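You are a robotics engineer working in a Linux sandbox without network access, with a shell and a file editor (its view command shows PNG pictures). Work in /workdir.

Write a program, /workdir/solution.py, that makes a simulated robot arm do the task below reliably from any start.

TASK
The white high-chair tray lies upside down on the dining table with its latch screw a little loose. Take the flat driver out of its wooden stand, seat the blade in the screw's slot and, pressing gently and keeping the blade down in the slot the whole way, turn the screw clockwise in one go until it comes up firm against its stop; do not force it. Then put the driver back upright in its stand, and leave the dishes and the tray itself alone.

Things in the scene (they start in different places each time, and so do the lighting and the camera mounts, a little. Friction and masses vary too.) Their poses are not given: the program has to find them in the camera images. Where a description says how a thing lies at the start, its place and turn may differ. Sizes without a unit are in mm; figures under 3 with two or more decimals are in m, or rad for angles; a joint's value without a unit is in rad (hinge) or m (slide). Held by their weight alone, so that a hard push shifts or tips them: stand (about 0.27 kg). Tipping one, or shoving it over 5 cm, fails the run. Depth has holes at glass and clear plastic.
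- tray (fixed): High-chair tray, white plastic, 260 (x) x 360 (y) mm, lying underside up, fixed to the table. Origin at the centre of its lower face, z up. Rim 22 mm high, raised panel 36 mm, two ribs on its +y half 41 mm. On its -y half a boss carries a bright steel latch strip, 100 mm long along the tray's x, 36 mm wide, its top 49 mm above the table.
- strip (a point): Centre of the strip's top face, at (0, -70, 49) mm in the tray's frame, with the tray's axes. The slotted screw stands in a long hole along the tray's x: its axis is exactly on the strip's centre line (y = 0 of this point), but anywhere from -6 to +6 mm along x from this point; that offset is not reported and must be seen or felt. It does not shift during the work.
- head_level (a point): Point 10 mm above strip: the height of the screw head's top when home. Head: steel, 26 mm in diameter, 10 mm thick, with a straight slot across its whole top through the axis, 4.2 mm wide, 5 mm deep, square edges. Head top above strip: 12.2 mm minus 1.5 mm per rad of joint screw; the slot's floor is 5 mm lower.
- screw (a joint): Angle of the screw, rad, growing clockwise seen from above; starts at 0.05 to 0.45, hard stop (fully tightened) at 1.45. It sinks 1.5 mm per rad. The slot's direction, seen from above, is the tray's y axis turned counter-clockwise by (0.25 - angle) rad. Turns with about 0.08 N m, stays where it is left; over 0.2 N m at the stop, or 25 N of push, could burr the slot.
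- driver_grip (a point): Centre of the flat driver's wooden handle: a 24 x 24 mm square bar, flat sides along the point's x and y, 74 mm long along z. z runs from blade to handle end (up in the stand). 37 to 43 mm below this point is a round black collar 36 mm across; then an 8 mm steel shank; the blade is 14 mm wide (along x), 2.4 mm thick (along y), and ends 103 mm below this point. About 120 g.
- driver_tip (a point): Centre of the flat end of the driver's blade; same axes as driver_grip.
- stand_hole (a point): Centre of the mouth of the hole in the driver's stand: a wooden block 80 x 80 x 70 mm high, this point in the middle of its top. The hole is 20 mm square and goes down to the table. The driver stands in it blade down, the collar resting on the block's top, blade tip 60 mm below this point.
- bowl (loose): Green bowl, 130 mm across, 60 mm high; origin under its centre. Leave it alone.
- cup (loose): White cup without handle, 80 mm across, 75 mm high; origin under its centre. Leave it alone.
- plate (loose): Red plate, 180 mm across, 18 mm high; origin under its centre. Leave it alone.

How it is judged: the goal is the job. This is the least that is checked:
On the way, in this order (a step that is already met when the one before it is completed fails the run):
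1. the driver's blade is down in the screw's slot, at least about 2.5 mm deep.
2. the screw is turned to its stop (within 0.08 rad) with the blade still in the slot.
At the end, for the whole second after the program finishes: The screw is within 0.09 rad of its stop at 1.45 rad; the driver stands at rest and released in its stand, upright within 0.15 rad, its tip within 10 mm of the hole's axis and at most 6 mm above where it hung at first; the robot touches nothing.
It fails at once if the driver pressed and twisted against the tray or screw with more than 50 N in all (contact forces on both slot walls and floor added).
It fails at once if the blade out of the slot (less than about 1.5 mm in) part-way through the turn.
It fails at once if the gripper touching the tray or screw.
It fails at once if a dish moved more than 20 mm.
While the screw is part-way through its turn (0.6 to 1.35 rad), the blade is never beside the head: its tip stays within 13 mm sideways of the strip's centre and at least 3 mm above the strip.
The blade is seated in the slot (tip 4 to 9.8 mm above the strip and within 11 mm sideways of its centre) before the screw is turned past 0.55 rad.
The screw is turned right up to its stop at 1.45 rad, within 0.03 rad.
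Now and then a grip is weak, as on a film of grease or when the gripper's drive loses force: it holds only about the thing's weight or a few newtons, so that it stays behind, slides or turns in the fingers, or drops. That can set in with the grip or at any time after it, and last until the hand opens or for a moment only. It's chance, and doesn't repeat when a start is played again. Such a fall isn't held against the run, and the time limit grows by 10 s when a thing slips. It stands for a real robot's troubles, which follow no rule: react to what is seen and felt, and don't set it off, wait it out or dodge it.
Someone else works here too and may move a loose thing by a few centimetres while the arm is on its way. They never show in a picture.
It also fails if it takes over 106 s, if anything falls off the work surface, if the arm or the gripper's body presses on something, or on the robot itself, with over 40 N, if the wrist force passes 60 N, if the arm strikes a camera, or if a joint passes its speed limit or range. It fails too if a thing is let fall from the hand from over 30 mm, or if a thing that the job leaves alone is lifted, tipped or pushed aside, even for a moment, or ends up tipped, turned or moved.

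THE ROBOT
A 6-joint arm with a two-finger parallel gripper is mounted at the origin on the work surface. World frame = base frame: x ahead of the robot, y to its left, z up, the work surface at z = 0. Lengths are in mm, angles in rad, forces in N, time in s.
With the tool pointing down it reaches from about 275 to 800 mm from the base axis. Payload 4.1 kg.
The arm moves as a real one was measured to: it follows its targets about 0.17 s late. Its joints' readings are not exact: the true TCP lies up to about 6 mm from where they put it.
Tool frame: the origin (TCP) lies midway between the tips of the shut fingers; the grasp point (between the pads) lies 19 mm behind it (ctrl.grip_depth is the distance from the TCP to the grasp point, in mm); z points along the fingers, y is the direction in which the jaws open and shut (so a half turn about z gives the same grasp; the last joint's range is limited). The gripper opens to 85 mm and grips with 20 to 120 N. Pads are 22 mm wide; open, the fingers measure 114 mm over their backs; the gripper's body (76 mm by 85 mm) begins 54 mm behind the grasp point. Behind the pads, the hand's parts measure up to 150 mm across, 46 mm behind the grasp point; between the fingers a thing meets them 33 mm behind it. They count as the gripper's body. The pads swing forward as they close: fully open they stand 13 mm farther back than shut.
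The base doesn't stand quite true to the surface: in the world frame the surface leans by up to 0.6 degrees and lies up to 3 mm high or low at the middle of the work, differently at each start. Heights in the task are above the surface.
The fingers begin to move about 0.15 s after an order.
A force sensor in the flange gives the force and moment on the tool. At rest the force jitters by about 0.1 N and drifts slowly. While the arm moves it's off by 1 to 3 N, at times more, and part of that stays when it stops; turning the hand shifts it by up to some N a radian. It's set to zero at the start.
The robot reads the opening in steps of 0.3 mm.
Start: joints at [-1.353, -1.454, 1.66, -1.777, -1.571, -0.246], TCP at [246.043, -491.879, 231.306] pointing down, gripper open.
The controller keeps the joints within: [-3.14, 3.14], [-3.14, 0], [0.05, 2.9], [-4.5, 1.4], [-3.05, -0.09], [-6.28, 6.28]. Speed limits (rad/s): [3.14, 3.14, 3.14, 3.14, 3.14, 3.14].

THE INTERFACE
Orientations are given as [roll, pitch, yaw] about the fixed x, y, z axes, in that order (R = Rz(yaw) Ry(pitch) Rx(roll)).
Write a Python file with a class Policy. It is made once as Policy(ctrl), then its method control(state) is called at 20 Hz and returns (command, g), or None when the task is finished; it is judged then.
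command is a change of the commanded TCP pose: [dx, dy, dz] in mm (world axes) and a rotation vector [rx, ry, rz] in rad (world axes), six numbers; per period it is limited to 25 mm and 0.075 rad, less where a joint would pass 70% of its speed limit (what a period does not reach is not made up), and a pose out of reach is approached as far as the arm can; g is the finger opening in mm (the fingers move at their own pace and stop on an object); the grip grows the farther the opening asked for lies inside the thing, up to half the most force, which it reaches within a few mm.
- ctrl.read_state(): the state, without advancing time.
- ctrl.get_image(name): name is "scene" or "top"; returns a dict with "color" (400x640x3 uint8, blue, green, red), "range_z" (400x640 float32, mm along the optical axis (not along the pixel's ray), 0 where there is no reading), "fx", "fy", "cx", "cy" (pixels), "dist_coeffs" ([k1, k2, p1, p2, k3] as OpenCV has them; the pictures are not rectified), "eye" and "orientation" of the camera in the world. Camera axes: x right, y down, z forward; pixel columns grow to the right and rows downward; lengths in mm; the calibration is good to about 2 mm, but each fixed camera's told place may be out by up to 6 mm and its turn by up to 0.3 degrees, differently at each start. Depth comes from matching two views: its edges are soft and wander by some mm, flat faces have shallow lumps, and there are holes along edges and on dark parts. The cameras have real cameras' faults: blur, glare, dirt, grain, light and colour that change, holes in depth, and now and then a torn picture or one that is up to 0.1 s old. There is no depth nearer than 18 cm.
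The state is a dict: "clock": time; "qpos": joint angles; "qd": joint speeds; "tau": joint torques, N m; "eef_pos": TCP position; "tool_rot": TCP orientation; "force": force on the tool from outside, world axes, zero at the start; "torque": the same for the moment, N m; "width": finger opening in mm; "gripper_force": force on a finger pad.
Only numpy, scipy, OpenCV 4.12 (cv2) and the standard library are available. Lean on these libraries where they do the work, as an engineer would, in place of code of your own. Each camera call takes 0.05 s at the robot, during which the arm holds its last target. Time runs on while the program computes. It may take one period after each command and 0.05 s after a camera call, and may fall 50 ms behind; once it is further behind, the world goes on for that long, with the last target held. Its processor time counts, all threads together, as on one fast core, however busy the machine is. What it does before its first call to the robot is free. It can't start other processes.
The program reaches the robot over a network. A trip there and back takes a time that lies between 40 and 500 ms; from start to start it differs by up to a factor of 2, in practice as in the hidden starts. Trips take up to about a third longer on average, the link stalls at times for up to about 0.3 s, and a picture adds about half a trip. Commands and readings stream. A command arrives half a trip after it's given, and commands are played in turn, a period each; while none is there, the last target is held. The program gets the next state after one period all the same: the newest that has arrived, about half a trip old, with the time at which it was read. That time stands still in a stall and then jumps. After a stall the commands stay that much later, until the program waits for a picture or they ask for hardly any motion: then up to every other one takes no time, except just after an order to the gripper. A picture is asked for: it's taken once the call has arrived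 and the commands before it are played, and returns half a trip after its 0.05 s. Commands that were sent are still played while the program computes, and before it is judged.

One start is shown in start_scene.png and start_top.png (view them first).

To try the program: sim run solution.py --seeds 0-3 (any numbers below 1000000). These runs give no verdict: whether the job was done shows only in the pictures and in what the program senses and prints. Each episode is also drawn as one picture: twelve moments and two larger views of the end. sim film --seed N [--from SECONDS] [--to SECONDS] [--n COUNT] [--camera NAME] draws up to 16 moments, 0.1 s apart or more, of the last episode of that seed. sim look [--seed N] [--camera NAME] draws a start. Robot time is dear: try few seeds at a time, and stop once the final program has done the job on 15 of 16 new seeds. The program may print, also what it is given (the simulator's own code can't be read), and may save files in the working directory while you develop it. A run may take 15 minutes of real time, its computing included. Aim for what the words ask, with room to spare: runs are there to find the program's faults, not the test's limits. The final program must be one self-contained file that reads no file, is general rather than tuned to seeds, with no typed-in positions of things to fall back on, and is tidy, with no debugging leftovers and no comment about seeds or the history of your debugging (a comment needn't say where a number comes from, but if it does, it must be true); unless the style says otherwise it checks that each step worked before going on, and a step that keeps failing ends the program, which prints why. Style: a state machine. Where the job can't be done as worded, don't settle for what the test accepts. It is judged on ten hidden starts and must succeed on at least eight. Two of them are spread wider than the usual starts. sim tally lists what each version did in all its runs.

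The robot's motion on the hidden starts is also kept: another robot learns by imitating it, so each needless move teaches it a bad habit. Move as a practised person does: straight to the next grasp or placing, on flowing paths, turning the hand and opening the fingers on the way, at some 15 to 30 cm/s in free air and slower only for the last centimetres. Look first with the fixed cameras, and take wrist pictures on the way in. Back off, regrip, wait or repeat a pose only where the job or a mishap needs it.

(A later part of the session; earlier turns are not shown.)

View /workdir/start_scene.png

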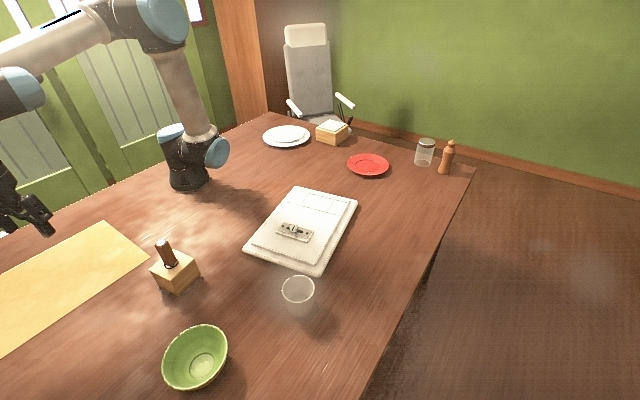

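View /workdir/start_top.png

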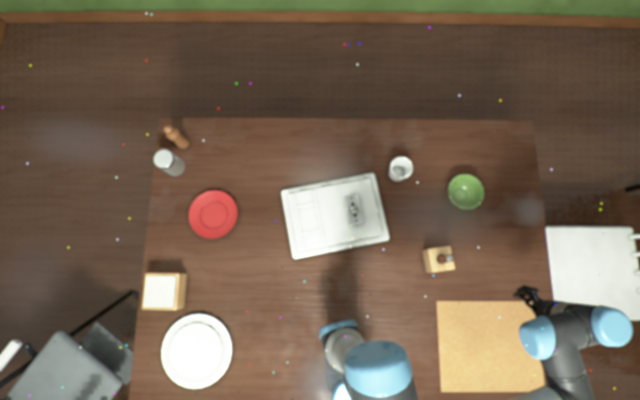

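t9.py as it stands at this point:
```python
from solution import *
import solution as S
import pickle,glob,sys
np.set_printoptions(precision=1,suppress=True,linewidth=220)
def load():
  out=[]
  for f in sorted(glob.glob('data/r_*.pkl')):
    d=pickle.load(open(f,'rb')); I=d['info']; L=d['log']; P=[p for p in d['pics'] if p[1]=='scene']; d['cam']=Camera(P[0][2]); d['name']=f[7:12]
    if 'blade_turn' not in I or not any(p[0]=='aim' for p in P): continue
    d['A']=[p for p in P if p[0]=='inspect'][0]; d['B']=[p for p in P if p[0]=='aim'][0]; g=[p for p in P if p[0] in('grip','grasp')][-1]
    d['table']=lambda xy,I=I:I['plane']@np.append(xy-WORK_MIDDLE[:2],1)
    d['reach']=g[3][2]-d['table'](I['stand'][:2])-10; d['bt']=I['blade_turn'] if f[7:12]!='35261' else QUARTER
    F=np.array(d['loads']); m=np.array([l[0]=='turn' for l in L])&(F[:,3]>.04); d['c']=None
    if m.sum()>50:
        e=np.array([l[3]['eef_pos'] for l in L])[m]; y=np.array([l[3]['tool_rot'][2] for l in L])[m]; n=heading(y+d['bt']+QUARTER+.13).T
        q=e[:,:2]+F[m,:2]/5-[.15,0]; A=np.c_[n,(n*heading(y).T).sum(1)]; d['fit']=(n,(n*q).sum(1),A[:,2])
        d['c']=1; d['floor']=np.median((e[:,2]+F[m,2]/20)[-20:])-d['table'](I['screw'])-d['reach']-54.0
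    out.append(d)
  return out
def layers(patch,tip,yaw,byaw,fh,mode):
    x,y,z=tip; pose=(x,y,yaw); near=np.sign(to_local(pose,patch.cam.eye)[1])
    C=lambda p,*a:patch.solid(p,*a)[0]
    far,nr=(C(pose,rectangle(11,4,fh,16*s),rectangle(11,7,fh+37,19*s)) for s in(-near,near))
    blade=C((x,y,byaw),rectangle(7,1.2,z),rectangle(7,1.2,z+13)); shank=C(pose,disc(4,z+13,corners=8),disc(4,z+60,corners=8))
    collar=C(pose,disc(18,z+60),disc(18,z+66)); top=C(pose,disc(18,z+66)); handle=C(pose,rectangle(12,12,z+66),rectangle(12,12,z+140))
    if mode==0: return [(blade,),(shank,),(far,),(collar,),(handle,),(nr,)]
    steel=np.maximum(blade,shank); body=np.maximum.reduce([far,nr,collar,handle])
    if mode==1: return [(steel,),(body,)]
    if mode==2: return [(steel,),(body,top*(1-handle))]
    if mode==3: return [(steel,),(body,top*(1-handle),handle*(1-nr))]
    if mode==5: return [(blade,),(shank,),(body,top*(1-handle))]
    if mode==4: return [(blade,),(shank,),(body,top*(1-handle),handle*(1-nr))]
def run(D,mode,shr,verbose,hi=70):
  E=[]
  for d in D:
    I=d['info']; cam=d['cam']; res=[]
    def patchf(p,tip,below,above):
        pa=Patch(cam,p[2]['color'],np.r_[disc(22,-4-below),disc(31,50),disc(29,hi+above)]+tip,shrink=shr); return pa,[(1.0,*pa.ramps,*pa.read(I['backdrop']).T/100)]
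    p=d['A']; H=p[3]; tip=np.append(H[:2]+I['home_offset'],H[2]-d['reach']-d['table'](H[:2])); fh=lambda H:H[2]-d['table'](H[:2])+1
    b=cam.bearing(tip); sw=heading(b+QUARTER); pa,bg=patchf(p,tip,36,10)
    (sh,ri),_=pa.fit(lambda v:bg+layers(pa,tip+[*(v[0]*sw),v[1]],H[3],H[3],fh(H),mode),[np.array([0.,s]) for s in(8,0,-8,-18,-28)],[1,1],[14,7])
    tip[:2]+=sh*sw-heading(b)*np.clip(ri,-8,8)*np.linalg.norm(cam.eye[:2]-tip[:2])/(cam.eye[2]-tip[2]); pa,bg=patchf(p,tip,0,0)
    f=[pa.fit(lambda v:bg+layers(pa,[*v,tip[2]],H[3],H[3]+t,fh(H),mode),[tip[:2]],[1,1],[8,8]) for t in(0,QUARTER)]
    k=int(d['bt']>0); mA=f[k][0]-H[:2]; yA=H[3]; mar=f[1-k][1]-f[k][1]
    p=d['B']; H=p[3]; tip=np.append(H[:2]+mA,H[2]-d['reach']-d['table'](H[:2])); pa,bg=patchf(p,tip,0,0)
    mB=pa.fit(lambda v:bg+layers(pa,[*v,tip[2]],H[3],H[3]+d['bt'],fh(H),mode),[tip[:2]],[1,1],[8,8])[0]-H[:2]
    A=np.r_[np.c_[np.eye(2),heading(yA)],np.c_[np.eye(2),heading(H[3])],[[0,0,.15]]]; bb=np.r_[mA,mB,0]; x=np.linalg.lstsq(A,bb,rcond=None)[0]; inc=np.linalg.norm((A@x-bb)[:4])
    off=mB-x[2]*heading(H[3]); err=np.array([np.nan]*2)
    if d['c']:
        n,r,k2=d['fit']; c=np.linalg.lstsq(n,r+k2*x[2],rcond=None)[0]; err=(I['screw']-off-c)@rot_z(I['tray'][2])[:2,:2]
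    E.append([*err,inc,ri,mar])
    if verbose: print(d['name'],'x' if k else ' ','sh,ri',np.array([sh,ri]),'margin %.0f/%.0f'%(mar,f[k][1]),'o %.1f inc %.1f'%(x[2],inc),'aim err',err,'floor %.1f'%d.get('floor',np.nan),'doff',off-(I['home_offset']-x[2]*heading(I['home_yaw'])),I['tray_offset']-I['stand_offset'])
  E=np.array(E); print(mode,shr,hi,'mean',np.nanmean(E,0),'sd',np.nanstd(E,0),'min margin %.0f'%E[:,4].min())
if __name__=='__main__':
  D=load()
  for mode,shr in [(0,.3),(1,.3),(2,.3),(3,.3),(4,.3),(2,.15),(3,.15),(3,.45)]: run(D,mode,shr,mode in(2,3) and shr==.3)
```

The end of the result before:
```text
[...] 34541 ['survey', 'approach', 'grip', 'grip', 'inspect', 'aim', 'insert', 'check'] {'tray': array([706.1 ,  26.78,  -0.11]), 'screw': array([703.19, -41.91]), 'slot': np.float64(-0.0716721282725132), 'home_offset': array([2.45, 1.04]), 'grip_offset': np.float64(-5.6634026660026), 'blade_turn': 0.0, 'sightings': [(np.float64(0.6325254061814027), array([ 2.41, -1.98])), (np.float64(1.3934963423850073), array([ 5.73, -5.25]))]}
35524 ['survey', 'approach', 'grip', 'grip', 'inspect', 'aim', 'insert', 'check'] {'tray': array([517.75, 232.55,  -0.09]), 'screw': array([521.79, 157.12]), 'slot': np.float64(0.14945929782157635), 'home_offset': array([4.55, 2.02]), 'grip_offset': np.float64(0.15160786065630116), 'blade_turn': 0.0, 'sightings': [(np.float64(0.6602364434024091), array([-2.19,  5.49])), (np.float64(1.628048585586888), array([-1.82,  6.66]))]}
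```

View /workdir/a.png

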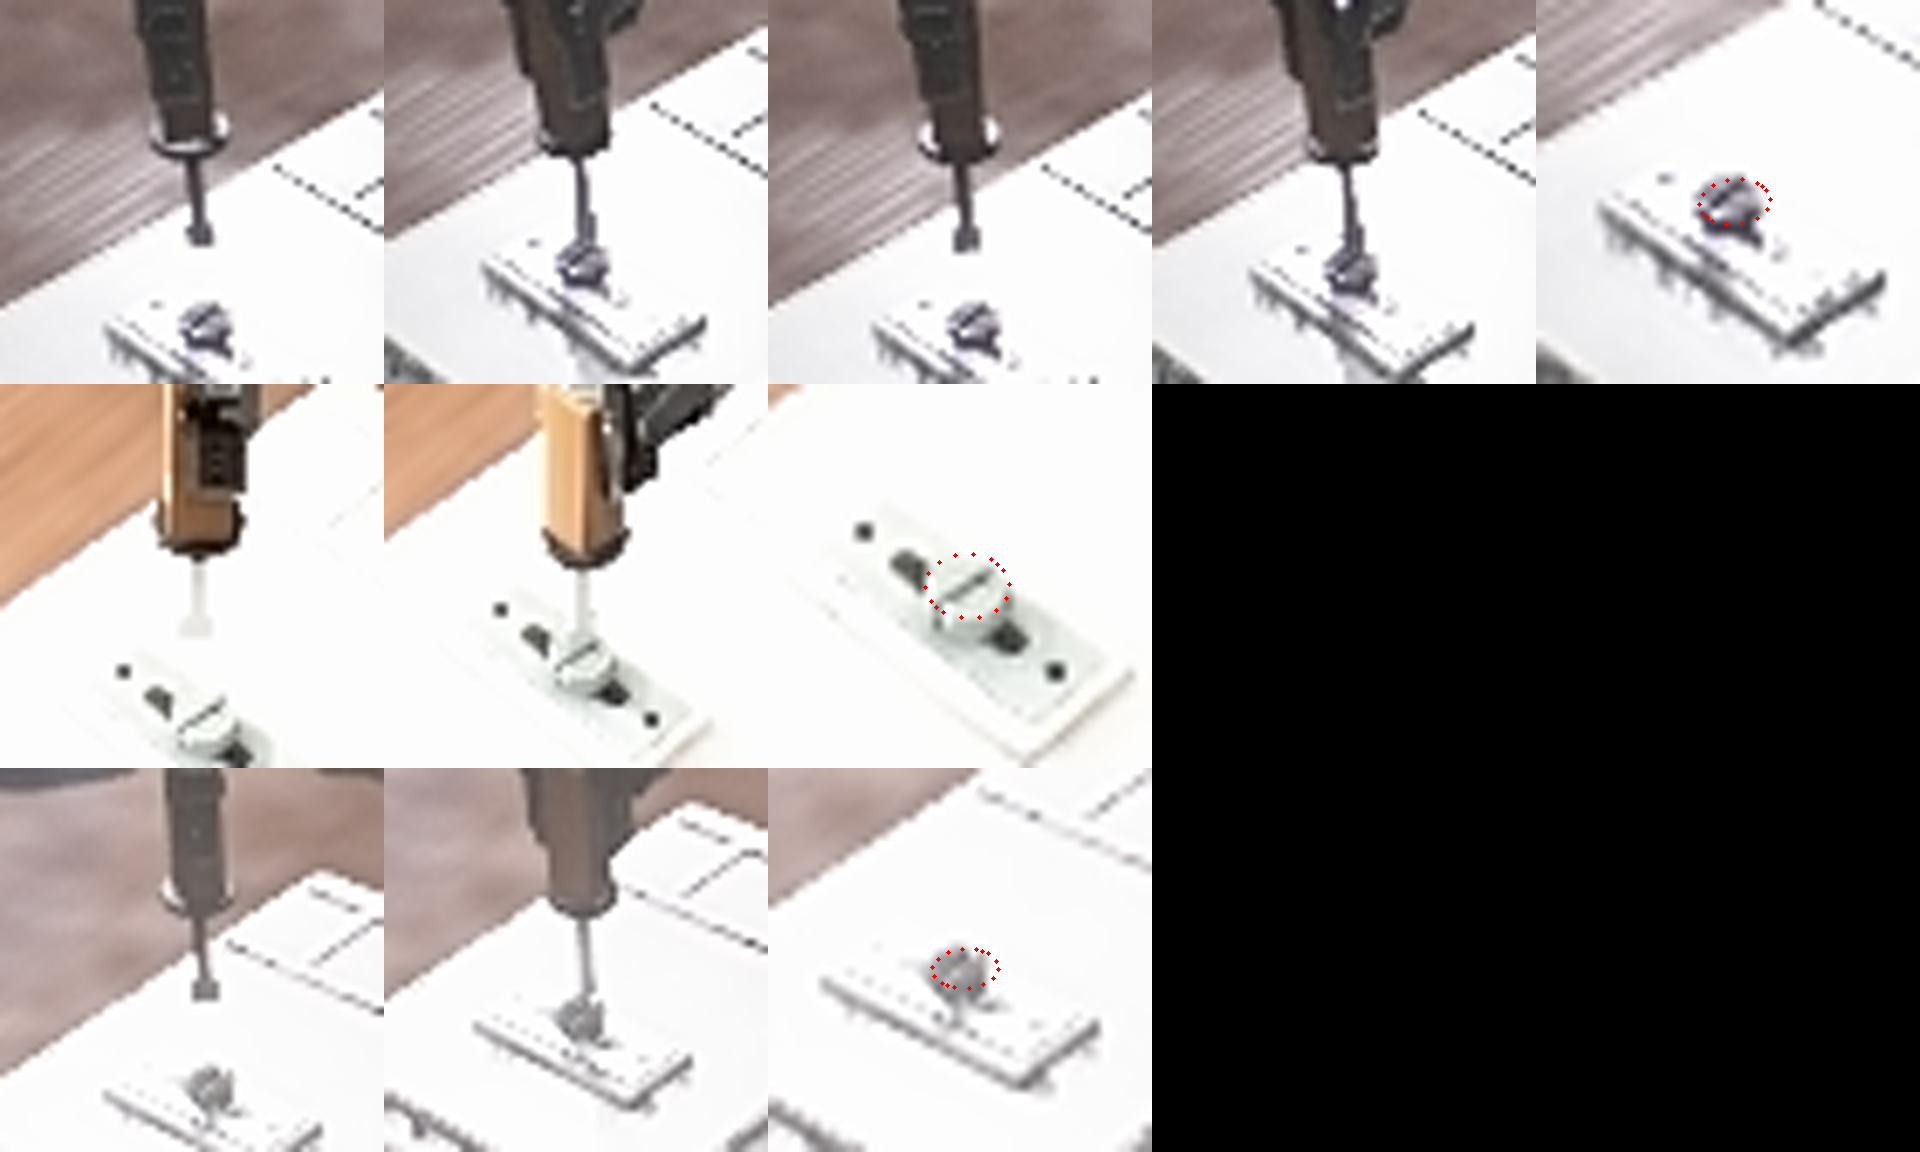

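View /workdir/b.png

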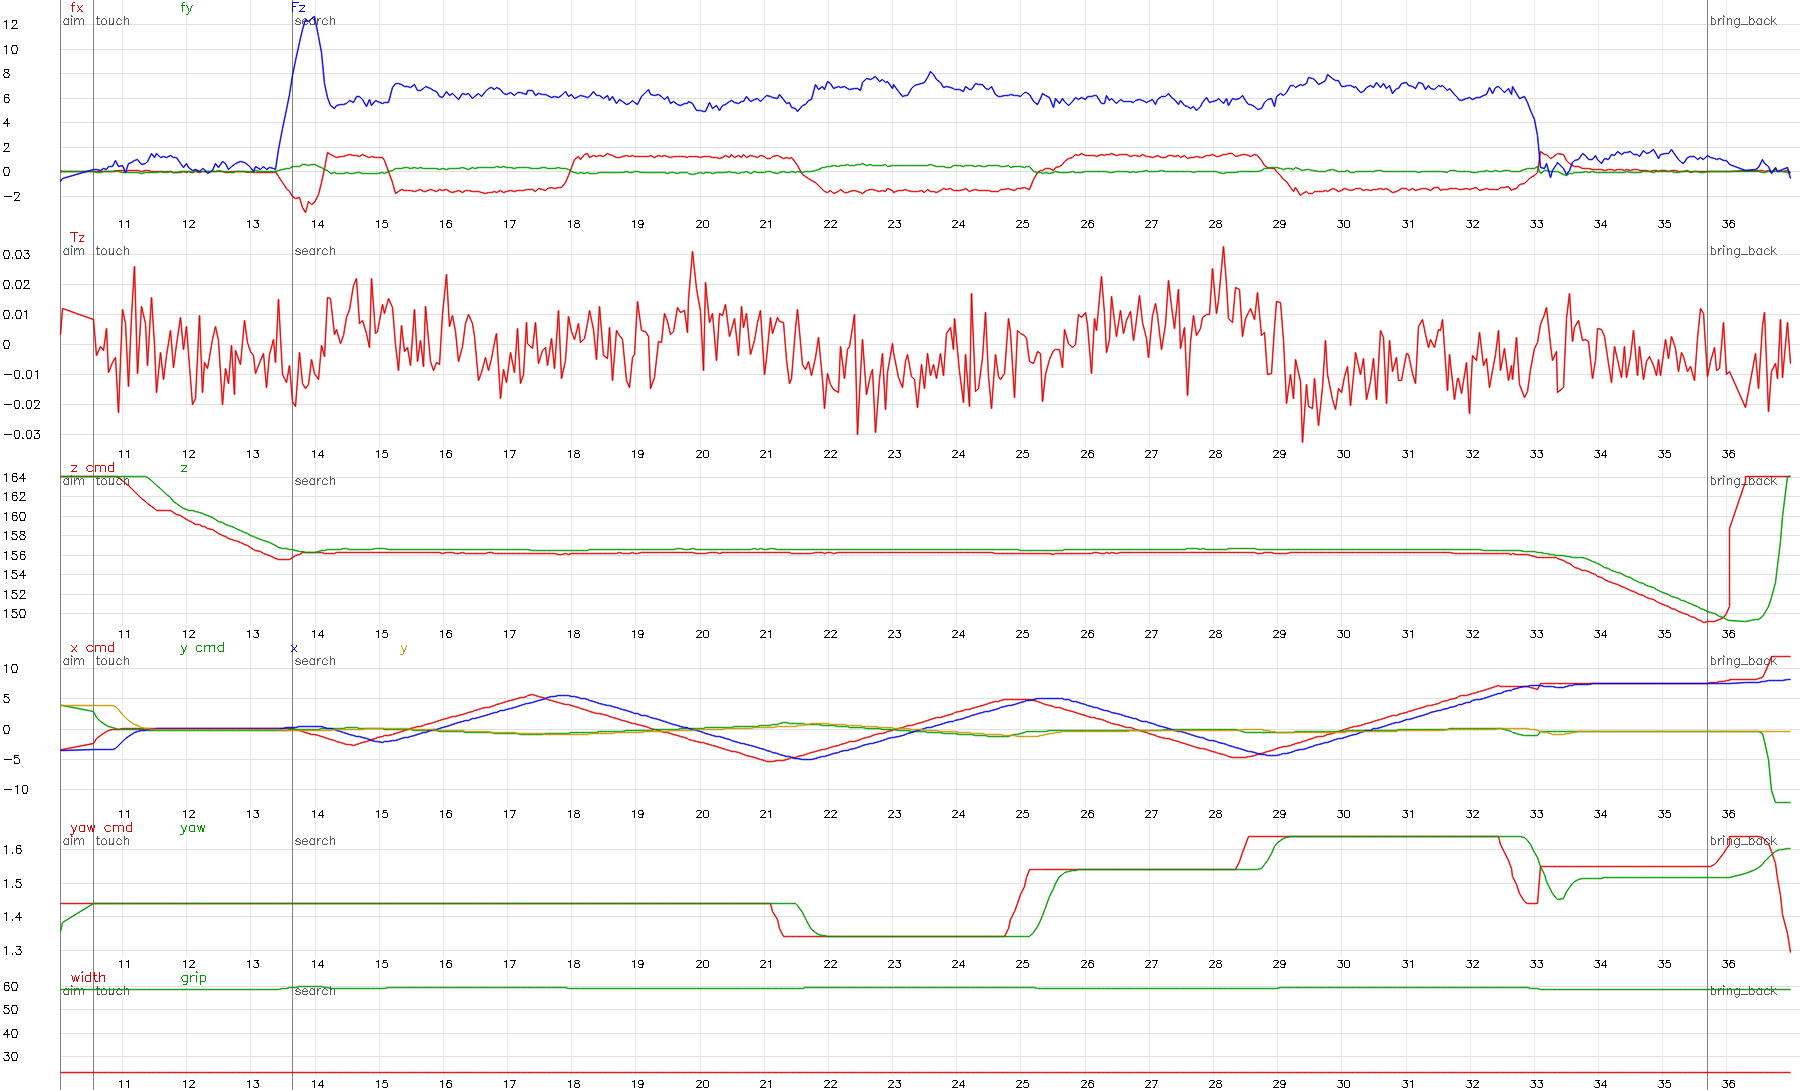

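```bash
cd /workdir; cat > t16.py <<'E'
from t9 import *
import itertools
D=[d for d in load() if d['c'] and d['name']!='35952x']
for d in D:
    P=d['pics']; d['A']=[p for p in P if p[0]=='inspect'][-1]; d['B']=[p for p in P if p[0]=='aim'][-1]
def lay(patch,tip,yaw,byaw,fh,o):
    x,y,z=tip; pose=(x,y,yaw); hp=(*(np.array([x,y])-o*heading(yaw)),yaw); C=lambda p,*a:patch.solid(p,*a)[0]
    f=[C(hp,rectangle(11,4,fh,16*s),rectangle(11,7,fh+37,19*s)) for s in(-1,1)]
    blade=C((x,y,byaw),rectangle(7,1.2,z),rectangle(7,1.2,z+13)); shank=C(pose,disc(4,z+13,corners=8),disc(4,z+60,corners=8))
    collar=C(pose,disc(18,z+60),disc(18,z+66)); top=C(pose,disc(18,z+66)); handle=C(pose,rectangle(12,12,z+66),rectangle(12,12,z+140))
    return [(blade,),(shank,),(np.max([collar,handle,*f],0),top*(1-handle))]
def sight(d,p,guess,hi,shr):
    I=d['info']; H=p[3]; tip=np.append(H[:2]+guess,H[2]-d['reach']-d['table'](H[:2])); fh=H[2]-d['table'](H[:2])+1
    pa=Patch(d['cam'],p[2]['color'],np.r_[disc(22,-4),disc(31,min(50,hi-5)) if hi>45 else disc(20,hi),disc(29 if hi>45 else 20,hi)]+tip,shrink=shr); bg=[(1.0,*pa.ramps,*pa.read(I['backdrop']).T/100)]
    return pa.fit(lambda v:bg+lay(pa,[*v,tip[2]],H[3],H[3]+d['bt'],fh,0)[:3 if hi>45 else 2],[tip[:2]],[1,1],[10,10])[0]-H[:2]
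def latch(d,shr,blur,ramp):
    cam=d['cam']; tray=d['info']['tray']; color=d['info']['backdrop']
    strip = np.append(to_world(tray, [0, -70, 0])[0, :2], tray[2])
    patch = Patch(cam, color, to_world(strip, rectangle(66, 34, 36), rectangle(60, 26, 55)),blur,shr)
    def poses(v):
        x, y, offset, slot = v
        centre, head = to_world(strip, [x, y, 0], [x + offset, y, 0])[:, :2]
        return np.append(centre, strip[2]), np.append(head, strip[2] + slot)
    def paint(v):
        centre, head = poses(v)
        rivets = sum(patch.solid(centre, disc(3.5, STRIP_TOP, x, 6))[0] for x in (-42, 42))
        return [(1.0, *patch.ramps),patch.block(centre, 55, 25, 36, 44),patch.solid(centre, rectangle(50, 18, STRIP_TOP)),(rivets,),
                patch.solid(centre, disc(5, STRIP_TOP, -21, 8), disc(5, STRIP_TOP, 21, 8)),
                patch.solid(head, disc(13, STRIP_TOP + 1), disc(13, HEAD_TOP)) + ((patch.ramps[0],) if ramp else ()),
                patch.solid(head, disc(13, HEAD_TOP)),patch.solid(head, rectangle(2.1, 12.8, HEAD_TOP))]
    v,_=patch.fit(paint,[np.array([0.0, 0.0, o, 0.0]) for o in (-4, 0, 4)],[1,1,1,.1],[7,7,3.5,.2]); return poses(v)[1][:2]
def solve(d,mA,mB,wa,wb):
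    b=d['cam'].bearing(d['info']['screw']); R=np.array([heading(b+QUARTER),heading(b)]); A=[];y=[]
    for m,p,w in((mA,d['A'],wa),(mB,d['B'],wb)):
        W=np.diag([1,w])@R; A.append(W@np.c_[np.eye(2),heading(p[3][3])]); y.append(W@m)
    return np.linalg.lstsq(np.vstack(A+[[0,0,.1]]),np.r_[y[0],y[1],0],rcond=None)[0]
def err(d,x,screw):
    n,r,k2=d['fit']; c=np.linalg.lstsq(n,r+k2*x[2],rcond=None)[0]
    # error of the aimed hand pose across the slot, and of the tip along it
    return (screw-x[:2]-c)@rot_z(d['info']['tray'][2])[:2,:2]
for d in D:
    g=d['info']['sightings'][0][1]; d['m']={}
    d['m']['A']=sight(d,d['A'],g,70,.3); d['m']['At']=sight(d,d['A'],d['m']['A'],32,.3); d['m']['B']=sight(d,d['B'],d['m']['A'],70,.3)
    d['L']={k:latch(d,*k) for k in [(0,.7,1),(.2,.7,1),(0,.5,1),(0,.7,0),(.2,.7,0),(.35,.7,1)]}
print(len(D))
def ev(a,wa,wb,k,v=False):
    E=np.array([err(d,solve(d,d['m'][a],d['m']['B'],wa,wb),d['L'][k]) for d in D]); print(a,wa,wb,k,'mean',E.mean(0),'sd',E.std(0).round(2).tolist(),'max',np.abs(E).max(0),'in',np.mean(np.abs(E[:,0])<.9).round(2))
    if v:
        for d,e in zip(D,E): print('   ',d['name'],e,(d['m']['At']-d['m']['A']),'floor %.1f'%d['floor'])
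k0=(0,.7,1)
for a in('A','At'):
    for wa,wb in((.2,1),(1,1),(.5,.3),(.5,.12),(.5,0.01)): ev(a,wa,wb,k0)
for k in D[0]['L']: ev('A',.5,.3,k); ev('At',.5,.2,k)
ev('At',.5,.2,k0,True)
E
OMP_NUM_THREADS=1 python3 t16.py
```

```text
27
A 0.2 1 (0, 0.7, 1) mean [ 0.5 -2.4] sd [1.73, 3.02] max [5.7 9.9] in 0.52
A 1 1 (0, 0.7, 1) mean [0.5 0.4] sd [1.62, 2.31] max [5.4 5.6] in 0.48
A 0.5 0.3 (0, 0.7, 1) mean [-0.2 -1. ] sd [1.71, 2.34] max [4.9 7.4] in 0.37
A 0.5 0.12 (0, 0.7, 1) mean [-0.9 -1.7] sd [2.07, 2.81] max [ 5.5 10.5] in 0.37
A 0.5 0.01 (0, 0.7, 1) mean [-1.2 -2. ] sd [2.3, 3.08] max [ 6.5 11.8] in 0.3
At 0.2 1 (0, 0.7, 1) mean [ 0.6 -2.6] sd [1.73, 2.58] max [5.8 9.9] in 0.52
At 1 1 (0, 0.7, 1) mean [0.5 0.3] sd [1.59, 2.2] max [5.6 5.8] in 0.52
At 0.5 0.3 (0, 0.7, 1) mean [-0.2 -1.2] sd [1.73, 1.98] max [5.2 7.3] in 0.37
At 0.5 0.12 (0, 0.7, 1) mean [-1.  -1.9] sd [2.13, 2.46] max [ 5.7 10.6] in 0.37
At 0.5 0.01 (0, 0.7, 1) mean [-1.3 -2.2] sd [2.38, 2.76] max [ 6.7 12. ] in 0.3
A 0.5 0.3 (0, 0.7, 1) mean [-0.2 -1. ] sd [1.71, 2.34] max [4.9 7.4] in 0.37
At 0.5 0.2 (0, 0.7, 1) mean [-0.6 -1.5] sd [1.9, 2.18] max [4.9 9. ] in 0.37
A 0.5 0.3 (0.2, 0.7, 1) mean [ 0.  -1.1] sd [1.87, 2.36] max [4.9 7.4] in 0.41
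At 0.5 0.2 (0.2, 0.7, 1) mean [-0.3 -1.6] sd [2.15, 2.18] max [5.4 9. ] in 0.3
A 0.5 0.3 (0, 0.5, 1) mean [-0.4 -1. ] sd [1.64, 2.34] max [4.1 7.4] in 0.37
At 0.5 0.2 (0, 0.5, 1) mean [-0.8 -1.5] sd [1.91, 2.18] max [5.2 9. ] in 0.41
A 0.5 0.3 (0, 0.7, 0) mean [-0.5 -1. ] sd [1.7, 2.31] max [4.1 7.1] in 0.37
At 0.5 0.2 (0, 0.7, 0) mean [-0.9 -1.5] sd [1.94, 2.15] max [5.3 8.8] in 0.3
A 0.5 0.3 (0.2, 0.7, 0) mean [-0.4 -1.1] sd [1.76, 2.3] max [4.2 7.2] in 0.37
At 0.5 0.2 (0.2, 0.7, 0) mean [-0.8 -1.6] sd [1.95, 2.12] max [5.4 8.9] in 0.37
A 0.5 0.3 (0.35, 0.7, 1) mean [ 0.1 -1.2] sd [2.06, 2.4] max [5.8 7.6] in 0.37
At 0.5 0.2 (0.35, 0.7, 1) mean [-0.3 -1.7] sd [2.3, 2.19] max [5.8 9.2] in 0.41
At 0.5 0.2 (0, 0.7, 1) mean [-0.6 -1.5] sd [1.9, 2.18] max [4.9 9. ] in 0.37
    33350 [-0.5 -1. ] [-0.2  0.2] floor 0.9
    34455 [-2.6 -9. ] [ 0.  -0.2] floor 0.5
    34541 [-2.7 -0.7] [-1.4 -0.6] floor 1.6
    34763 [ 0.2 -4.3] [-0.2  0.1] floor -2.4
    35080 [-1.1 -2. ] [-0.5 -0.1] floor -0.3
    35167 [ 1.2 -2.3] [-0.4  0.2] floor -1.1
    35186 [-1.8 -1.4] [ 0.2 -0.6] floor 0.2
    35270 [-1.6 -1.2] [ 0.4 -0.7] floor -0.9
    35275 [ 1.  -0.8] [-0.3 -0.1] floor -1.8
    35392 [-1.9  1.8] [-0.9  1.1] floor -0.4
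    35456 [ 0.2 -1.4] [ 0.2 -0.1] floor 1.1
    35524 [ 4.9 -0.2] [-0.5  0.5] floor -0.7
    35675 [-1.1 -3.6] [ 0.5 -0.3] floor -0.8
    35952 [0.9 1. ] [-0.2 -0.3] floor 2.5
    36015 [-0.4 -1.2] [ 0.8 -0.5] floor -0.2
    36078 [-2.7 -2.5] [ 0.7 -0.7] floor -0.2
    36116 [-0.9 -1.5] [ 0.8 -0.6] floor -0.4
    36741 [-1.6  1.8] [ 0.6 -0.7] floor 2.1
    36788 [ 0.9 -0.4] [ 0.2 -1.1] floor -0.9
    36898 [0.5 2.2] [-1.3  0.8] floor -0.0
    37772 [ 0.4 -2.5] [-0.2 -0.3] floor -0.1
    37868 [0.3 0.3] [0.1 0.1] floor 0.5
    38101 [ 1.7 -3.4] [-0.   0.4] floor -0.9
    38396 [-3.9 -2. ] [ 0.6 -0.6] floor 0.1
    38523 [-1.4 -2.9] [-1.7  2.6] floor -0.7
    38774 [ 0.8 -2.8] [-0.3  0.1] floor -0.9
    38835 [-4.5 -1.8] [-0.3 -0. ] floor 1.1
```

```bash
cd /workdir; python3 - <<'E'
import pickle,numpy as np
np.set_printoptions(precision=2,suppress=True,linewidth=200)
d=pickle.load(open('data/r_35952.pkl','rb'))
for t,n,im,p,st in d['pics']: print(t,'%.1f'%st['clock'],p,st['eef_pos']-p[:3],round(st['tool_rot'][2]-p[3],3),st['tool_rot'][:2],st['width'])
L=d['log']
for i,l in enumerate(L):
    if 53.5<l[3]['clock']<59.5 and i%2==0: print(l[0],'%.2f'%l[3]['clock'],l[1],l[3]['eef_pos'],l[3]['width'].__round__(1),round(l[3]['gripper_force']),d['loads'][i])
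import glob
for f in sorted(glob.glob('data/r_*.pkl')):
    d=pickle.load(open(f,'rb')); print(f[7:12],[np.round(np.r_[st['eef_pos']-p[:3],100*(st['tool_rot'][2]-p[3])],1).tolist() for t,n,im,p,st in d['pics'] if t in('inspect','aim')][:2])
E
```

```text
survey 0.3 [ 246.04 -491.88  231.31   -1.11] [-0.01 -0.    0.  ] -0.0 [ 3.14 -0.  ] 77.68799999999999
survey 0.7 [ 246.04 -491.88  231.31   -1.11] [-0.01 -0.    0.  ] -0.0 [ 3.14 -0.  ] 66.14399999999999
approach 3.7 [ 599.17 -240.01  167.56    0.43] [-0.1  -0.06  0.  ] -0.0 [-3.14  0.  ] 66.14399999999999
grip 5.9 [ 599.09 -240.08  106.56    0.43] [ 0.09 -0.07  0.18] -0.0 [ 3.14 -0.  ] 23.400000000000002
inspect 8.8 [452.44  21.07 203.17   0.84] [ 0.18 -0.33 -0.03] -0.001 [-3.14  0.  ] 23.400000000000002
aim 10.5 [453.46  20.48 166.97   1.44] [-0.05  0.01 -0.04] -0.001 [-3.14 -0.  ] 23.400000000000002
insert 38.8 [ 599.51 -240.47  210.56    0.43] [-0.09  0.1  -0.01] -0.033 [-3.14  0.  ] 23.400000000000002
approach 55.2 [ 599.09 -240.08  167.56    0.43] [ 0.01 -0.01 -0.01] -0.033 [3.14 0.  ] 66.14399999999999
grip 57.4 [ 600.26 -240.11  106.55    0.42] [ 0.08 -0.06  0.18] -0.033 [ 3.14 -0.  ] 23.400000000000002
inspect 60.0 [452.48  21.01 203.16   0.84] [-0.01 -0.05 -0.07] -0.033 [-3.14  0.  ] 23.400000000000002
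aim 61.7 [450.96  22.9  166.96   1.44] [-0.06  0.02 -0.04] -0.034 [-3.14 -0.  ] 23.400000000000002
insert 83.3 [ 599.77 -240.33  178.55    0.42] [-0.07  0.05 -0.09] -0.033 [-3.14  0.  ] 23.400000000000002
check 88.7 [ 599.53 -240.57  167.56    0.42] [-0.01  0.01 -0.07] -0.033 [ 3.14 -0.  ] 66.14399999999999
let_go 53.74 [ 601.24 -241.68  150.54    0.43] [ 601.23 -241.67  107.03] 65.8 0 [-0.03 -0.01  0.78 -0.  ]
let_go 53.83 [ 601.24 -241.68  162.01    0.43] [ 601.22 -241.67  107.04] 66.1 0 [-0.04  0.04  1.02 -0.  ]
let_go 53.94 [ 601.24 -241.68  166.8     0.43] [ 601.17 -241.64  107.43] 66.1 0 [-0.06 -0.05  0.92  0.01]
let_go 54.04 [ 601.24 -241.68  167.54    0.43] [ 601.11 -241.61  110.13] 66.1 0 [ 0.01  0.01  0.12 -0.  ]
approach 54.13 [ 601.05 -241.54  167.55    0.43] [ 601.1  -241.61  116.86] 66.1 0 [-0.02  0.08 -0.9  -0.01]
approach 54.25 [ 600.38 -241.04  167.55    0.43] [ 601.25 -241.7   131.7 ] 66.1 0 [-0.02  0.03  0.84  0.02]
approach 54.33 [ 599.56 -240.43  167.56    0.43] [ 601.39 -241.78  143.96] 66.1 0 [-0.05  0.03  0.98  0.01]
approach 54.45 [ 599.13 -240.11  167.56    0.43] [ 601.45 -241.82  157.73] 66.1 0 [-0.12 -0.03  1.42  0.03]
approach 54.53 [ 599.09 -240.08  167.56    0.43] [ 601.41 -241.78  163.34] 66.1 0 [-0.08 -0.01  0.31  0.01]
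approach 54.65 [ 599.09 -240.08  167.56    0.43] [ 601.2  -241.65  166.48] 66.1 0 [ 0.05  0.    0.86 -0.01]
lower 54.75 [ 599.11 -240.08  167.43    0.43] [ 600.76 -241.31  167.21] 66.1 0 [-0.01  0.03  1.12 -0.  ]
lower 55.40 [ 599.35 -240.08  165.39    0.43] [ 599.08 -240.07  167.55] 66.1 0 [-0.13  0.03  0.79  0.  ]
lower 55.49 [ 599.79 -240.09  158.81    0.42] [ 599.08 -240.07  167.55] 66.1 0 [-0.02 -0.03  0.82  0.02]
lower 55.61 [ 600.16 -240.1   147.74    0.42] [ 599.08 -240.07  167.55] 66.1 0 [-0.06 -0.03  0.91  0.  ]
lower 55.73 [ 600.26 -240.11  134.85    0.42] [ 599.13 -240.08  167.31] 66.1 0 [-0.1  -0.01  1.14  0.01]
lower 55.79 [ 600.26 -240.11  122.34    0.42] [ 599.24 -240.09  166.56] 66.1 0 [-0.08 -0.01  1.01  0.01]
lower 55.92 [ 600.26 -240.11  112.65    0.42] [ 599.67 -240.13  161.4 ] 66.1 0 [ 0.03 -0.05  2.29  0.01]
lower 56.01 [ 600.26 -240.11  107.75    0.42] [ 600.02 -240.18  154.59] 66.1 0 [-0.02  0.09  1.37  0.  ]
lower 56.12 [ 600.26 -240.11  106.59    0.42] [ 600.28 -240.18  141.58] 66.1 0 [-0.05 -0.04  2.3  -0.  ]
lower 56.22 [ 600.26 -240.11  106.55    0.42] [ 600.31 -240.16  130.45] 66.1 0 [-0.02  0.03  0.61  0.01]
grip 56.30 [ 600.26 -240.11  106.55    0.42] [ 600.27 -240.13  121.21] 66.1 0 [-0.02 -0.12  1.33  0.01]
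grip 56.40 [ 600.26 -240.11  106.55    0.42] [ 600.2  -240.07  113.08] 66.1 0 [ 0.01 -0.04  0.37  0.01]
grip 56.52 [ 600.26 -240.11  106.55    0.42] [ 600.19 -240.06  108.43] 66.1 0 [ 0.02  0.07  0.33 -0.01]
grip 56.62 [ 600.26 -240.11  106.55    0.42] [ 600.21 -240.08  107.05] 66.1 0 [ 0.    0.06  1.08 -0.  ]
grip 56.70 [ 600.26 -240.11  106.55    0.42] [ 600.23 -240.08  106.74] 66.1 0 [-0.03  0.07  1.29 -0.01]
grip 56.82 [ 600.26 -240.11  106.55    0.42] [ 600.24 -240.09  106.59] 54.3 0 [-0.01  0.04  1.01 -0.01]
grip 56.90 [ 600.26 -240.11  106.55    0.42] [ 600.24 -240.1   106.56] 41.5 0 [-0.04  0.    1.28 -0.01]
carry 57.44 [ 600.26 -240.11  107.62    0.42] [ 600.34 -240.16  106.73] 23.4 59 [ 0.12 -0.12  2.42  0.02]
carry 57.54 [ 600.26 -240.11  113.81    0.42] [ 600.34 -240.16  106.73] 23.4 59 [ 0.1  -0.12  2.46  0.01]
carry 57.65 [ 600.26 -240.11  127.62    0.42] [ 600.34 -240.17  106.73] 23.4 59 [ 0.06 -0.11  2.44  0.01]
carry 57.74 [ 600.26 -240.11  146.55    0.42] [ 600.32 -240.15  106.76] 23.4 59 [ 0.18 -0.21  1.07 -0.  ]
carry 57.83 [ 600.21 -240.02  166.47    0.42] [ 600.15 -240.04  107.44] 23.4 59 [-0.03  0.08 -0.38  0.  ]
carry 57.95 [ 598.97 -237.81  184.6     0.42] [ 600.07 -239.99  112.12] 23.4 59 [-0.01  0.02 -2.01 -0.  ]
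carry 58.03 [ 593.84 -228.75  196.91    0.44] [ 600.09 -240.01  120.37] 23.4 59 [-0.07  0.07 -1.47 -0.  ]
carry 58.14 [ 583.83 -211.06  201.9     0.46] [ 600.27 -240.12  136.97] 23.4 59 [-0.07  0.   -1.5   0.02]
carry 58.24 [ 571.01 -188.41  202.67    0.5 ] [ 600.35 -240.09  155.4 ] 23.4 59 [ 0.04 -0.05 -0.84 -0.  ]
carry 58.35 [ 557.71 -164.91  202.72    0.54] [ 599.34 -238.27  175.07] 23.4 59 [ 0.15 -0.26 -0.26  0.  ]
carry 58.41 [ 544.41 -141.42  202.78    0.58] [ 597.62 -235.23  183.98] 23.4 59 [ 0.06 -0.31 -0.57  0.01]
carry 58.53 [ 531.11 -117.92  202.83    0.62] [ 589.84 -221.49  196.36] 23.4 59 [ 0.16 -0.46  0.01  0.02]
carry 58.62 [517.81 -94.42 202.89   0.65] [ 580.56 -204.84  200.44] 23.4 59 [ 0.15 -0.15 -0.45  0.01]
carry 58.75 [504.51 -70.92 202.94   0.69] [ 565.88 -178.62  202.37] 23.4 59 [ 0.05 -0.08  0.61  0.  ]
carry 58.83 [491.21 -47.43 203.     0.73] [ 555.37 -159.92  202.78] 23.4 59 [ 0.11 -0.06  0.62  0.01]
carry 58.95 [477.93 -23.97 203.05   0.77] [ 540.14 -132.87  203.01] 23.4 59 [-0.02  0.07 -0.49  0.02]
carry 59.05 [465.58  -2.14 203.1    0.8 ] [ 526.92 -109.43  203.11] 23.4 59 [ 0.01  0.   -0.45  0.01]
carry 59.15 [456.84  13.3  203.14   0.83] [513.65 -85.92 203.17] 23.4 59 [ 0.1   0.04 -0.81  0.01]
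carry 59.24 [453.09  19.93 203.15   0.84] [501.47 -64.36 203.2 ] 24.0 11 [ 0.04  0.05  0.34 -0.  ]
carry 59.34 [452.48  21.01 203.16   0.84] [488.2  -40.88 203.23] 23.4 62 [-0.12  0.08  0.35  0.  ]
inspect 59.45 [452.48  21.01 203.16   0.84] [474.39 -16.53 203.26] 23.4 62 [-0.18  0.23  0.04  0.01]
33350 [[-0.1, -0.1, -0.2, -0.0], [-0.1, 0.0, -0.1, -0.1]]
34455 [[-0.1, -0.1, -0.1, -0.0], [-0.1, 0.0, -0.1, -0.1]]
34541 [[-0.1, -0.0, -0.2, -0.0], [-0.1, 0.0, -0.2, -0.1]]
34763 [[-0.1, -0.3, -0.1, -0.0], [-0.1, 0.0, -0.1, -0.1]]
35080 [[-0.1, -0.1, -0.2, 0.0], [-0.1, -0.0, -0.1, -0.1]]
35167 [[-0.1, -0.0, -0.1, 0.0], [-0.1, 0.0, -0.1, -0.1]]
35186 [[-0.2, -0.3, -0.2, -0.0], [-0.1, 0.0, -0.1, -0.1]]
35261 []
35270 [[-0.3, -0.6, -0.2, -0.1], [-0.1, -0.0, -0.1, -0.1]]
35275 [[-0.0, -0.1, -0.1, -0.0], [-0.1, 0.0, -0.1, -0.1]]
35392 [[-0.1, -0.1, -0.1, -0.0], [-0.1, -0.0, -0.1, -0.1]]
35456 [[-0.1, -0.2, -0.1, -0.0], [-0.1, 0.0, -0.1, -0.1]]
35524 [[0.1, -0.5, -0.1, 0.0], [-0.1, 0.0, -0.1, -0.1]]
35675 [[-0.0, -0.1, -0.1, -0.0], [-0.1, 0.0, -0.1, -0.1]]
35952 [[0.2, -0.3, -0.0, -0.1], [-0.1, 0.0, -0.0, -0.1]]
36015 [[-0.1, -0.1, -0.2, -0.0], [-0.1, 0.0, -0.1, -0.1]]
36078 [[-0.1, -0.2, -0.1, -0.0], [-0.1, 0.0, -0.1, -0.1]]
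36116 [[-0.1, -0.1, -0.1, -0.0], [-0.1, 0.0, -0.1, -0.1]]
36741 [[-0.1, -0.1, -0.1, -0.0], [-0.1, 0.0, -0.1, -0.1]]
36788 [[-0.1, -0.1, -0.2, 0.0], [-0.1, 0.0, -0.1, -0.1]]
36898 [[-0.1, -0.1, -0.2, 0.0], [-0.1, -0.0, -0.1, -0.2]]
37772 [[-0.1, -0.1, -0.1, -0.0], [-0.1, 0.0, -0.1, -0.1]]
37868 [[-0.1, -0.1, -0.1, -0.0], [-0.1, 0.0, -0.1, -0.1]]
38101 [[-0.1, -0.1, -0.1, -0.0], [-0.1, 0.0, -0.1, -0.1]]
38396 [[-0.3, -0.6, -0.2, -0.1], [-0.1, 0.0, -0.1, -0.1]]
38523 [[-0.1, -0.1, -0.2, -0.0], [-0.1, 0.0, -0.1, -0.1]]
38774 [[-0.1, -0.0, -0.1, -0.0], [-0.1, 0.0, -0.1, -0.0]]
38835 [[-0.1, -0.1, -0.2, -0.0], [-0.1, 0.0, -0.1, -0.0]]
```

```bash
cd /workdir; python3 - <<'E'
s=open('t16.py').read()
s=s[:s.index("for d in D:\n    g=d['info']")]
s=s.replace("def latch(d,shr,blur,ramp):\n    cam=d['cam']; tray=d['info']['tray']; color=d['info']['backdrop']","""def latch(d,shr,blur,ramp,top=False):
    cam=d['cam']; tray=d['info']['tray']; color=d['info']['backdrop']
    if top:
        ts=d['pics'][0][2]; cam=Camera(ts); color=ts['color']; tray=refine_tray(cam,color,find_tray(cam.points(ts)))[0]""").replace("return poses(v)[1][:2]","return poses(v)[1][:2],v")
s+='''
for d in D:
    g=d['info']['sightings'][0][1]; A=sight(d,d['A'],g,70,.3); B=sight(d,d['B'],A,70,.3); x=solve(d,A,B,1,1); xb=np.r_[B-x[2]*heading(d['B'][3][3]),x[2]]
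    cam=d['cam']; I=d['info']; s=np.array([*I['screw'],125])-cam.eye; corr=np.r_[s[:2]*(-d['floor'])/s[2],0]
    d['x']=[x,xb,x+corr,xb+corr]; d['S']={k:latch(d,*k) for k in [(0,.7,1),(0,.5,1),(0,.7,0),(0,.5,0),(-.15,.5,0)]}; d['T']={b:latch(d,0,b,0,True)[1] for b in(1.5,2.2)}
    dips=[round(l[3]['clock'],1) for l in d['log'] if l[0] in('carry','inspect','aim','touch','search','turn','bring_back','insert') and l[3]['gripper_force']<45]
    sc,v=d['S'][(0,.7,1)]
    print(d['name'],'err',np.array([err(d,x,sc)[0] for x in d['x']]),'scene',v[:3],'top',d['T'][1.5][:3],d['T'][2.2][:3],'dips',dips[:3])
for k in D[0]['S']:
  for i in (0,1,2,3):
    E=np.array([err(d,d['x'][i],d['S'][k][0])[0] for d in D]); s='%s %d mean %.2f sd %.2f max %.1f'%(k,i,E.mean(),E.std(),abs(E).max())
    for b in (1.5,2.2):
      for w in (.5,1):
        E2=E+w*np.array([d['T'][b][2]-d['S'][k][1][2] for d in D]); s+=' | %.1f %.1f: %.2f %.2f %.1f'%(b,w,E2.mean(),E2.std(),abs(E2).max())
    print(s)
'''
open('t17.py','w').write(s)
E
OMP_NUM_THREADS=1 python3 t17.py
```

```text
33350 err [-0.6 -0.5  0.1  0.2] scene [-0.3 -0.8 -2.8] top [ 2.3  1.7 -2.1] [ 2.2  1.9 -1.6] dips []
34455 err [0.  0.1 0.5 0.6] scene [ 0.6 -0.1 -5. ] top [ 6.2 -1.9 -7.5] [ 5.2 -1.8 -7.5] dips []
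34541 err [-3.2 -3.  -2.1 -2. ] scene [0.  1.4 4.3] top [7.  1.7 0.1] [7.  2.2 0.8] dips []
34763 err [ 1.8  1.6 -0.6 -0.8] scene [-0.9 -0.3  0.1] top [ 3.6 -2.2  1.8] [ 3.6 -2.1  3. ] dips []
35080 err [ 0.1 -0.  -0.2 -0.3] scene [ 2.2 -0.3  0.1] top [ 5.8  2.6 -3.8] [ 6.   2.5 -3.7] dips []
35167 err [ 1.2  1.   0.2 -0. ] scene [ 1.1 -1.3  0.4] top [ 3.7  0.1 -0.2] [3.3 0.4 0. ] dips [6.2, 6.2, 6.3]
35186 err [ 0.3 -0.2  0.4 -0.1] scene [ 1.  -0.1 -0.9] top [-1.7  2.9  2.8] [-1.9  3.1  2.1] dips []
35270 err [ 0.1 -0.9 -0.2 -1.2] scene [ 0.2 -5.  -5.7] top [-0.9 -7.  -5.9] [-1.5 -7.  -6.4] dips [6.9, 6.9, 7.0]
35275 err [ 1.4  1.2 -0.6 -0.8] scene [ 2.1 -0.9  3.1] top [ 6.7 -0.6  1.6] [ 7.  -0.7  1.8] dips []
35392 err [-2.1 -2.2 -2.5 -2.6] scene [ 0.4 -0.1 -1.5] top [ 5.9 -5.2  3.6] [ 5.7 -4.9  4.2] dips []
35456 err [-0.1 -0.   0.8  1. ] scene [ 0.6 -3.5 -4.7] top [ 4.1  0.1 -7.5] [ 4.2  0.1 -7.5] dips [22.3, 22.4, 22.4]
35524 err [5.4 5.2 4.7 4.5] scene [ 4.7 -4.7  6.2] top [ 3.9 -2.9  6.9] [ 3.9 -2.9  7. ] dips []
35675 err [ 0.3  0.1 -0.4 -0.6] scene [ 0.2 -2.4 -0.3] top [ 2.8  0.  -1. ] [ 3.  -0.1 -1. ] dips []
35952 err [3.2 3.  5.9 5.7] scene [ 3.5 -4.8 -0. ] top [ 4.8 -2.9 -5. ] [ 4.3 -2.6 -3.8] dips [59.2, 59.3]
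36015 err [1.7 1.6 1.5 1.4] scene [1.  1.4 2.6] top [4.3 3.7 1.8] [4.3 3.8 2.2] dips [17.5, 17.5]
36078 err [ 0.3 -0.   0.1 -0.2] scene [1.4 1.  0.1] top [-2.5  3.   1.1] [-2.4  2.8 -3.1] dips []
36116 err [ 0.2 -0.  -0.  -0.3] scene [ 0.2 -0.9  1.5] top [ 3.9 -5.2  7.2] [ 3.8 -5.4  6.7] dips []
36741 err [-1.1 -1.2  0.2  0.2] scene [ 0.8 -2.8 -2.3] top [ 6.7 -0.1 -7.5] [ 4.7  0.3 -5.3] dips []
36788 err [1.1 1.5 0.7 1.1] scene [-0.3 -2.4  1.2] top [ 7.  -4.4  4.1] [ 7.  -4.3  6. ] dips []
36898 err [0.8 0.5 0.7 0.5] scene [ 1.1  0.3 -2.8] top [ 5.1  1.8 -4.1] [5.2 1.5 0.6] dips []
37772 err [0.3 0.3 0.2 0.2] scene [ 0.6 -0.9 -3.8] top [ 1.1  2.1 -3.9] [ 0.6  2.2 -3.5] dips []
37868 err [0.4 0.3 0.8 0.7] scene [ 0.5 -1.6  3.9] top [ 5.5  3.7 -0.6] [ 5.7  4.6 -0.7] dips []
38101 err [2.  1.8 1.6 1.4] scene [ 1.5 -4.6  2.8] top [ 5.3 -1.5  1.1] [ 5.6 -1.4  1.5] dips []
38396 err [-0.6 -1.2 -0.5 -1.1] scene [-0.6 -0.1 -5.5] top [ 2.8 -2.1 -6.9] [ 2.7 -1.8 -6.7] dips []
38523 err [-1.1 -1.5 -1.7 -2.1] scene [0.8 0.2 0. ] top [ 4.3 -0.8 -1.3] [ 4.2 -0.9 -1.1] dips []
38774 err [1.5 1.4 0.6 0.5] scene [ 0.7  0.6 -0.7] top [ 3.5  1.7 -2.3] [ 3.4  2.  -2.2] dips []
38835 err [-1.  -1.8 -0.2 -0.9] scene [0.5 0.8 4.4] top [3.1 1.6 3.1] [3.1 1.6 3. ] dips []
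(0, 0.7, 1) 0 mean 0.46 sd 1.62 max 5.4 | 1.5 0.5: 0.10 2.17 5.8 | 1.5 1.0: -0.26 3.26 7.4 | 2.2 0.5: 0.27 2.21 5.8 | 2.2 1.0: 0.09 3.35 6.7
(0, 0.7, 1) 1 mean 0.27 sd 1.65 max 5.2 | 1.5 0.5: -0.08 2.17 5.6 | 1.5 1.0: -0.44 3.25 7.2 | 2.2 0.5: 0.09 2.24 5.6 | 2.2 1.0: -0.10 3.36 6.5
(0, 0.7, 1) 2 mean 0.37 sd 1.68 max 5.9 | 1.5 0.5: 0.01 1.91 5.1 | 1.5 1.0: -0.34 2.89 6.3 | 2.2 0.5: 0.18 1.99 5.1 | 2.2 1.0: -0.00 3.02 5.6
(0, 0.7, 1) 3 mean 0.19 sd 1.72 max 5.7 | 1.5 0.5: -0.17 1.93 4.9 | 1.5 1.0: -0.53 2.88 6.2 | 2.2 0.5: -0.00 2.03 4.9 | 2.2 1.0: -0.19 3.05 5.8
(0, 0.5, 1) 0 mean 0.22 sd 1.50 max 4.6 | 1.5 0.5: -0.02 2.17 5.3 | 1.5 1.0: -0.26 3.28 7.6 | 2.2 0.5: 0.15 2.20 5.4 | 2.2 1.0: 0.08 3.36 6.9
(0, 0.5, 1) 1 mean 0.04 sd 1.52 max 4.4 | 1.5 0.5: -0.20 2.17 5.2 | 1.5 1.0: -0.44 3.26 7.5 | 2.2 0.5: -0.03 2.22 5.2 | 2.2 1.0: -0.10 3.37 6.8
(0, 0.5, 1) 2 mean 0.14 sd 1.17 max 3.9 | 1.5 0.5: -0.10 1.77 4.6 | 1.5 1.0: -0.34 2.91 6.6 | 2.2 0.5: 0.07 1.84 4.6 | 2.2 1.0: -0.00 3.04 5.9
(0, 0.5, 1) 3 mean -0.05 sd 1.22 max 3.7 | 1.5 0.5: -0.29 1.78 4.4 | 1.5 1.0: -0.53 2.90 6.4 | 2.2 0.5: -0.12 1.88 4.4 | 2.2 1.0: -0.19 3.06 5.7
(0, 0.7, 0) 0 mean 0.13 sd 1.57 max 4.2 | 1.5 0.5: -0.06 2.23 5.5 | 1.5 1.0: -0.26 3.26 7.4 | 2.2 0.5: 0.11 2.27 5.2 | 2.2 1.0: 0.08 3.34 6.7
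(0, 0.7, 0) 1 mean -0.06 sd 1.61 max 4.0 | 1.5 0.5: -0.25 2.24 5.4 | 1.5 1.0: -0.44 3.25 7.2 | 2.2 0.5: -0.08 2.30 5.0 | 2.2 1.0: -0.10 3.36 6.5
(0, 0.7, 0) 2 mean 0.04 sd 1.29 max 3.5 | 1.5 0.5: -0.15 1.86 4.5 | 1.5 1.0: -0.35 2.88 6.3 | 2.2 0.5: 0.02 1.94 4.5 | 2.2 1.0: -0.01 3.02 5.6
(0, 0.7, 0) 3 mean -0.14 sd 1.37 max 3.3 | 1.5 0.5: -0.34 1.88 4.3 | 1.5 1.0: -0.53 2.88 6.2 | 2.2 0.5: -0.17 1.98 4.4 | 2.2 1.0: -0.19 3.04 5.8
(0, 0.5, 0) 0 mean 0.05 sd 1.44 max 3.8 | 1.5 0.5: -0.11 2.18 5.6 | 1.5 1.0: -0.27 3.29 7.6 | 2.2 0.5: 0.06 2.21 5.2 | 2.2 1.0: 0.07 3.37 6.9
(0, 0.5, 0) 1 mean -0.14 sd 1.45 max 3.6 | 1.5 0.5: -0.30 2.17 5.4 | 1.5 1.0: -0.46 3.28 7.5 | 2.2 0.5: -0.13 2.23 5.1 | 2.2 1.0: -0.12 3.39 6.8
(0, 0.5, 0) 2 mean -0.04 sd 1.14 max 3.1 | 1.5 0.5: -0.20 1.78 4.5 | 1.5 1.0: -0.36 2.92 6.6 | 2.2 0.5: -0.03 1.86 4.3 | 2.2 1.0: -0.02 3.05 5.9
(0, 0.5, 0) 3 mean -0.23 sd 1.18 max 2.9 | 1.5 0.5: -0.39 1.79 4.3 | 1.5 1.0: -0.55 2.91 6.4 | 2.2 0.5: -0.22 1.89 4.1 | 2.2 1.0: -0.20 3.07 5.7
(-0.15, 0.5, 0) 0 mean -0.01 sd 1.43 max 3.8 | 1.5 0.5: -0.23 2.13 5.4 | 1.5 1.0: -0.45 3.24 7.7 | 2.2 0.5: -0.06 2.15 5.1 | 2.2 1.0: -0.11 3.32 7.0
(-0.15, 0.5, 0) 1 mean -0.19 sd 1.46 max 3.6 | 1.5 0.5: -0.42 2.13 5.3 | 1.5 1.0: -0.64 3.22 7.6 | 2.2 0.5: -0.25 2.17 4.9 | 2.2 1.0: -0.30 3.34 6.9
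(-0.15, 0.5, 0) 2 mean -0.09 sd 1.18 max 3.1 | 1.5 0.5: -0.32 1.77 4.4 | 1.5 1.0: -0.54 2.89 6.6 | 2.2 0.5: -0.15 1.83 4.1 | 2.2 1.0: -0.20 3.02 5.9
(-0.15, 0.5, 0) 3 mean -0.28 sd 1.24 max 2.9 | 1.5 0.5: -0.50 1.78 4.2 | 1.5 1.0: -0.73 2.88 6.5 | 2.2 0.5: -0.33 1.87 3.9 | 2.2 1.0: -0.39 3.05 5.8
```

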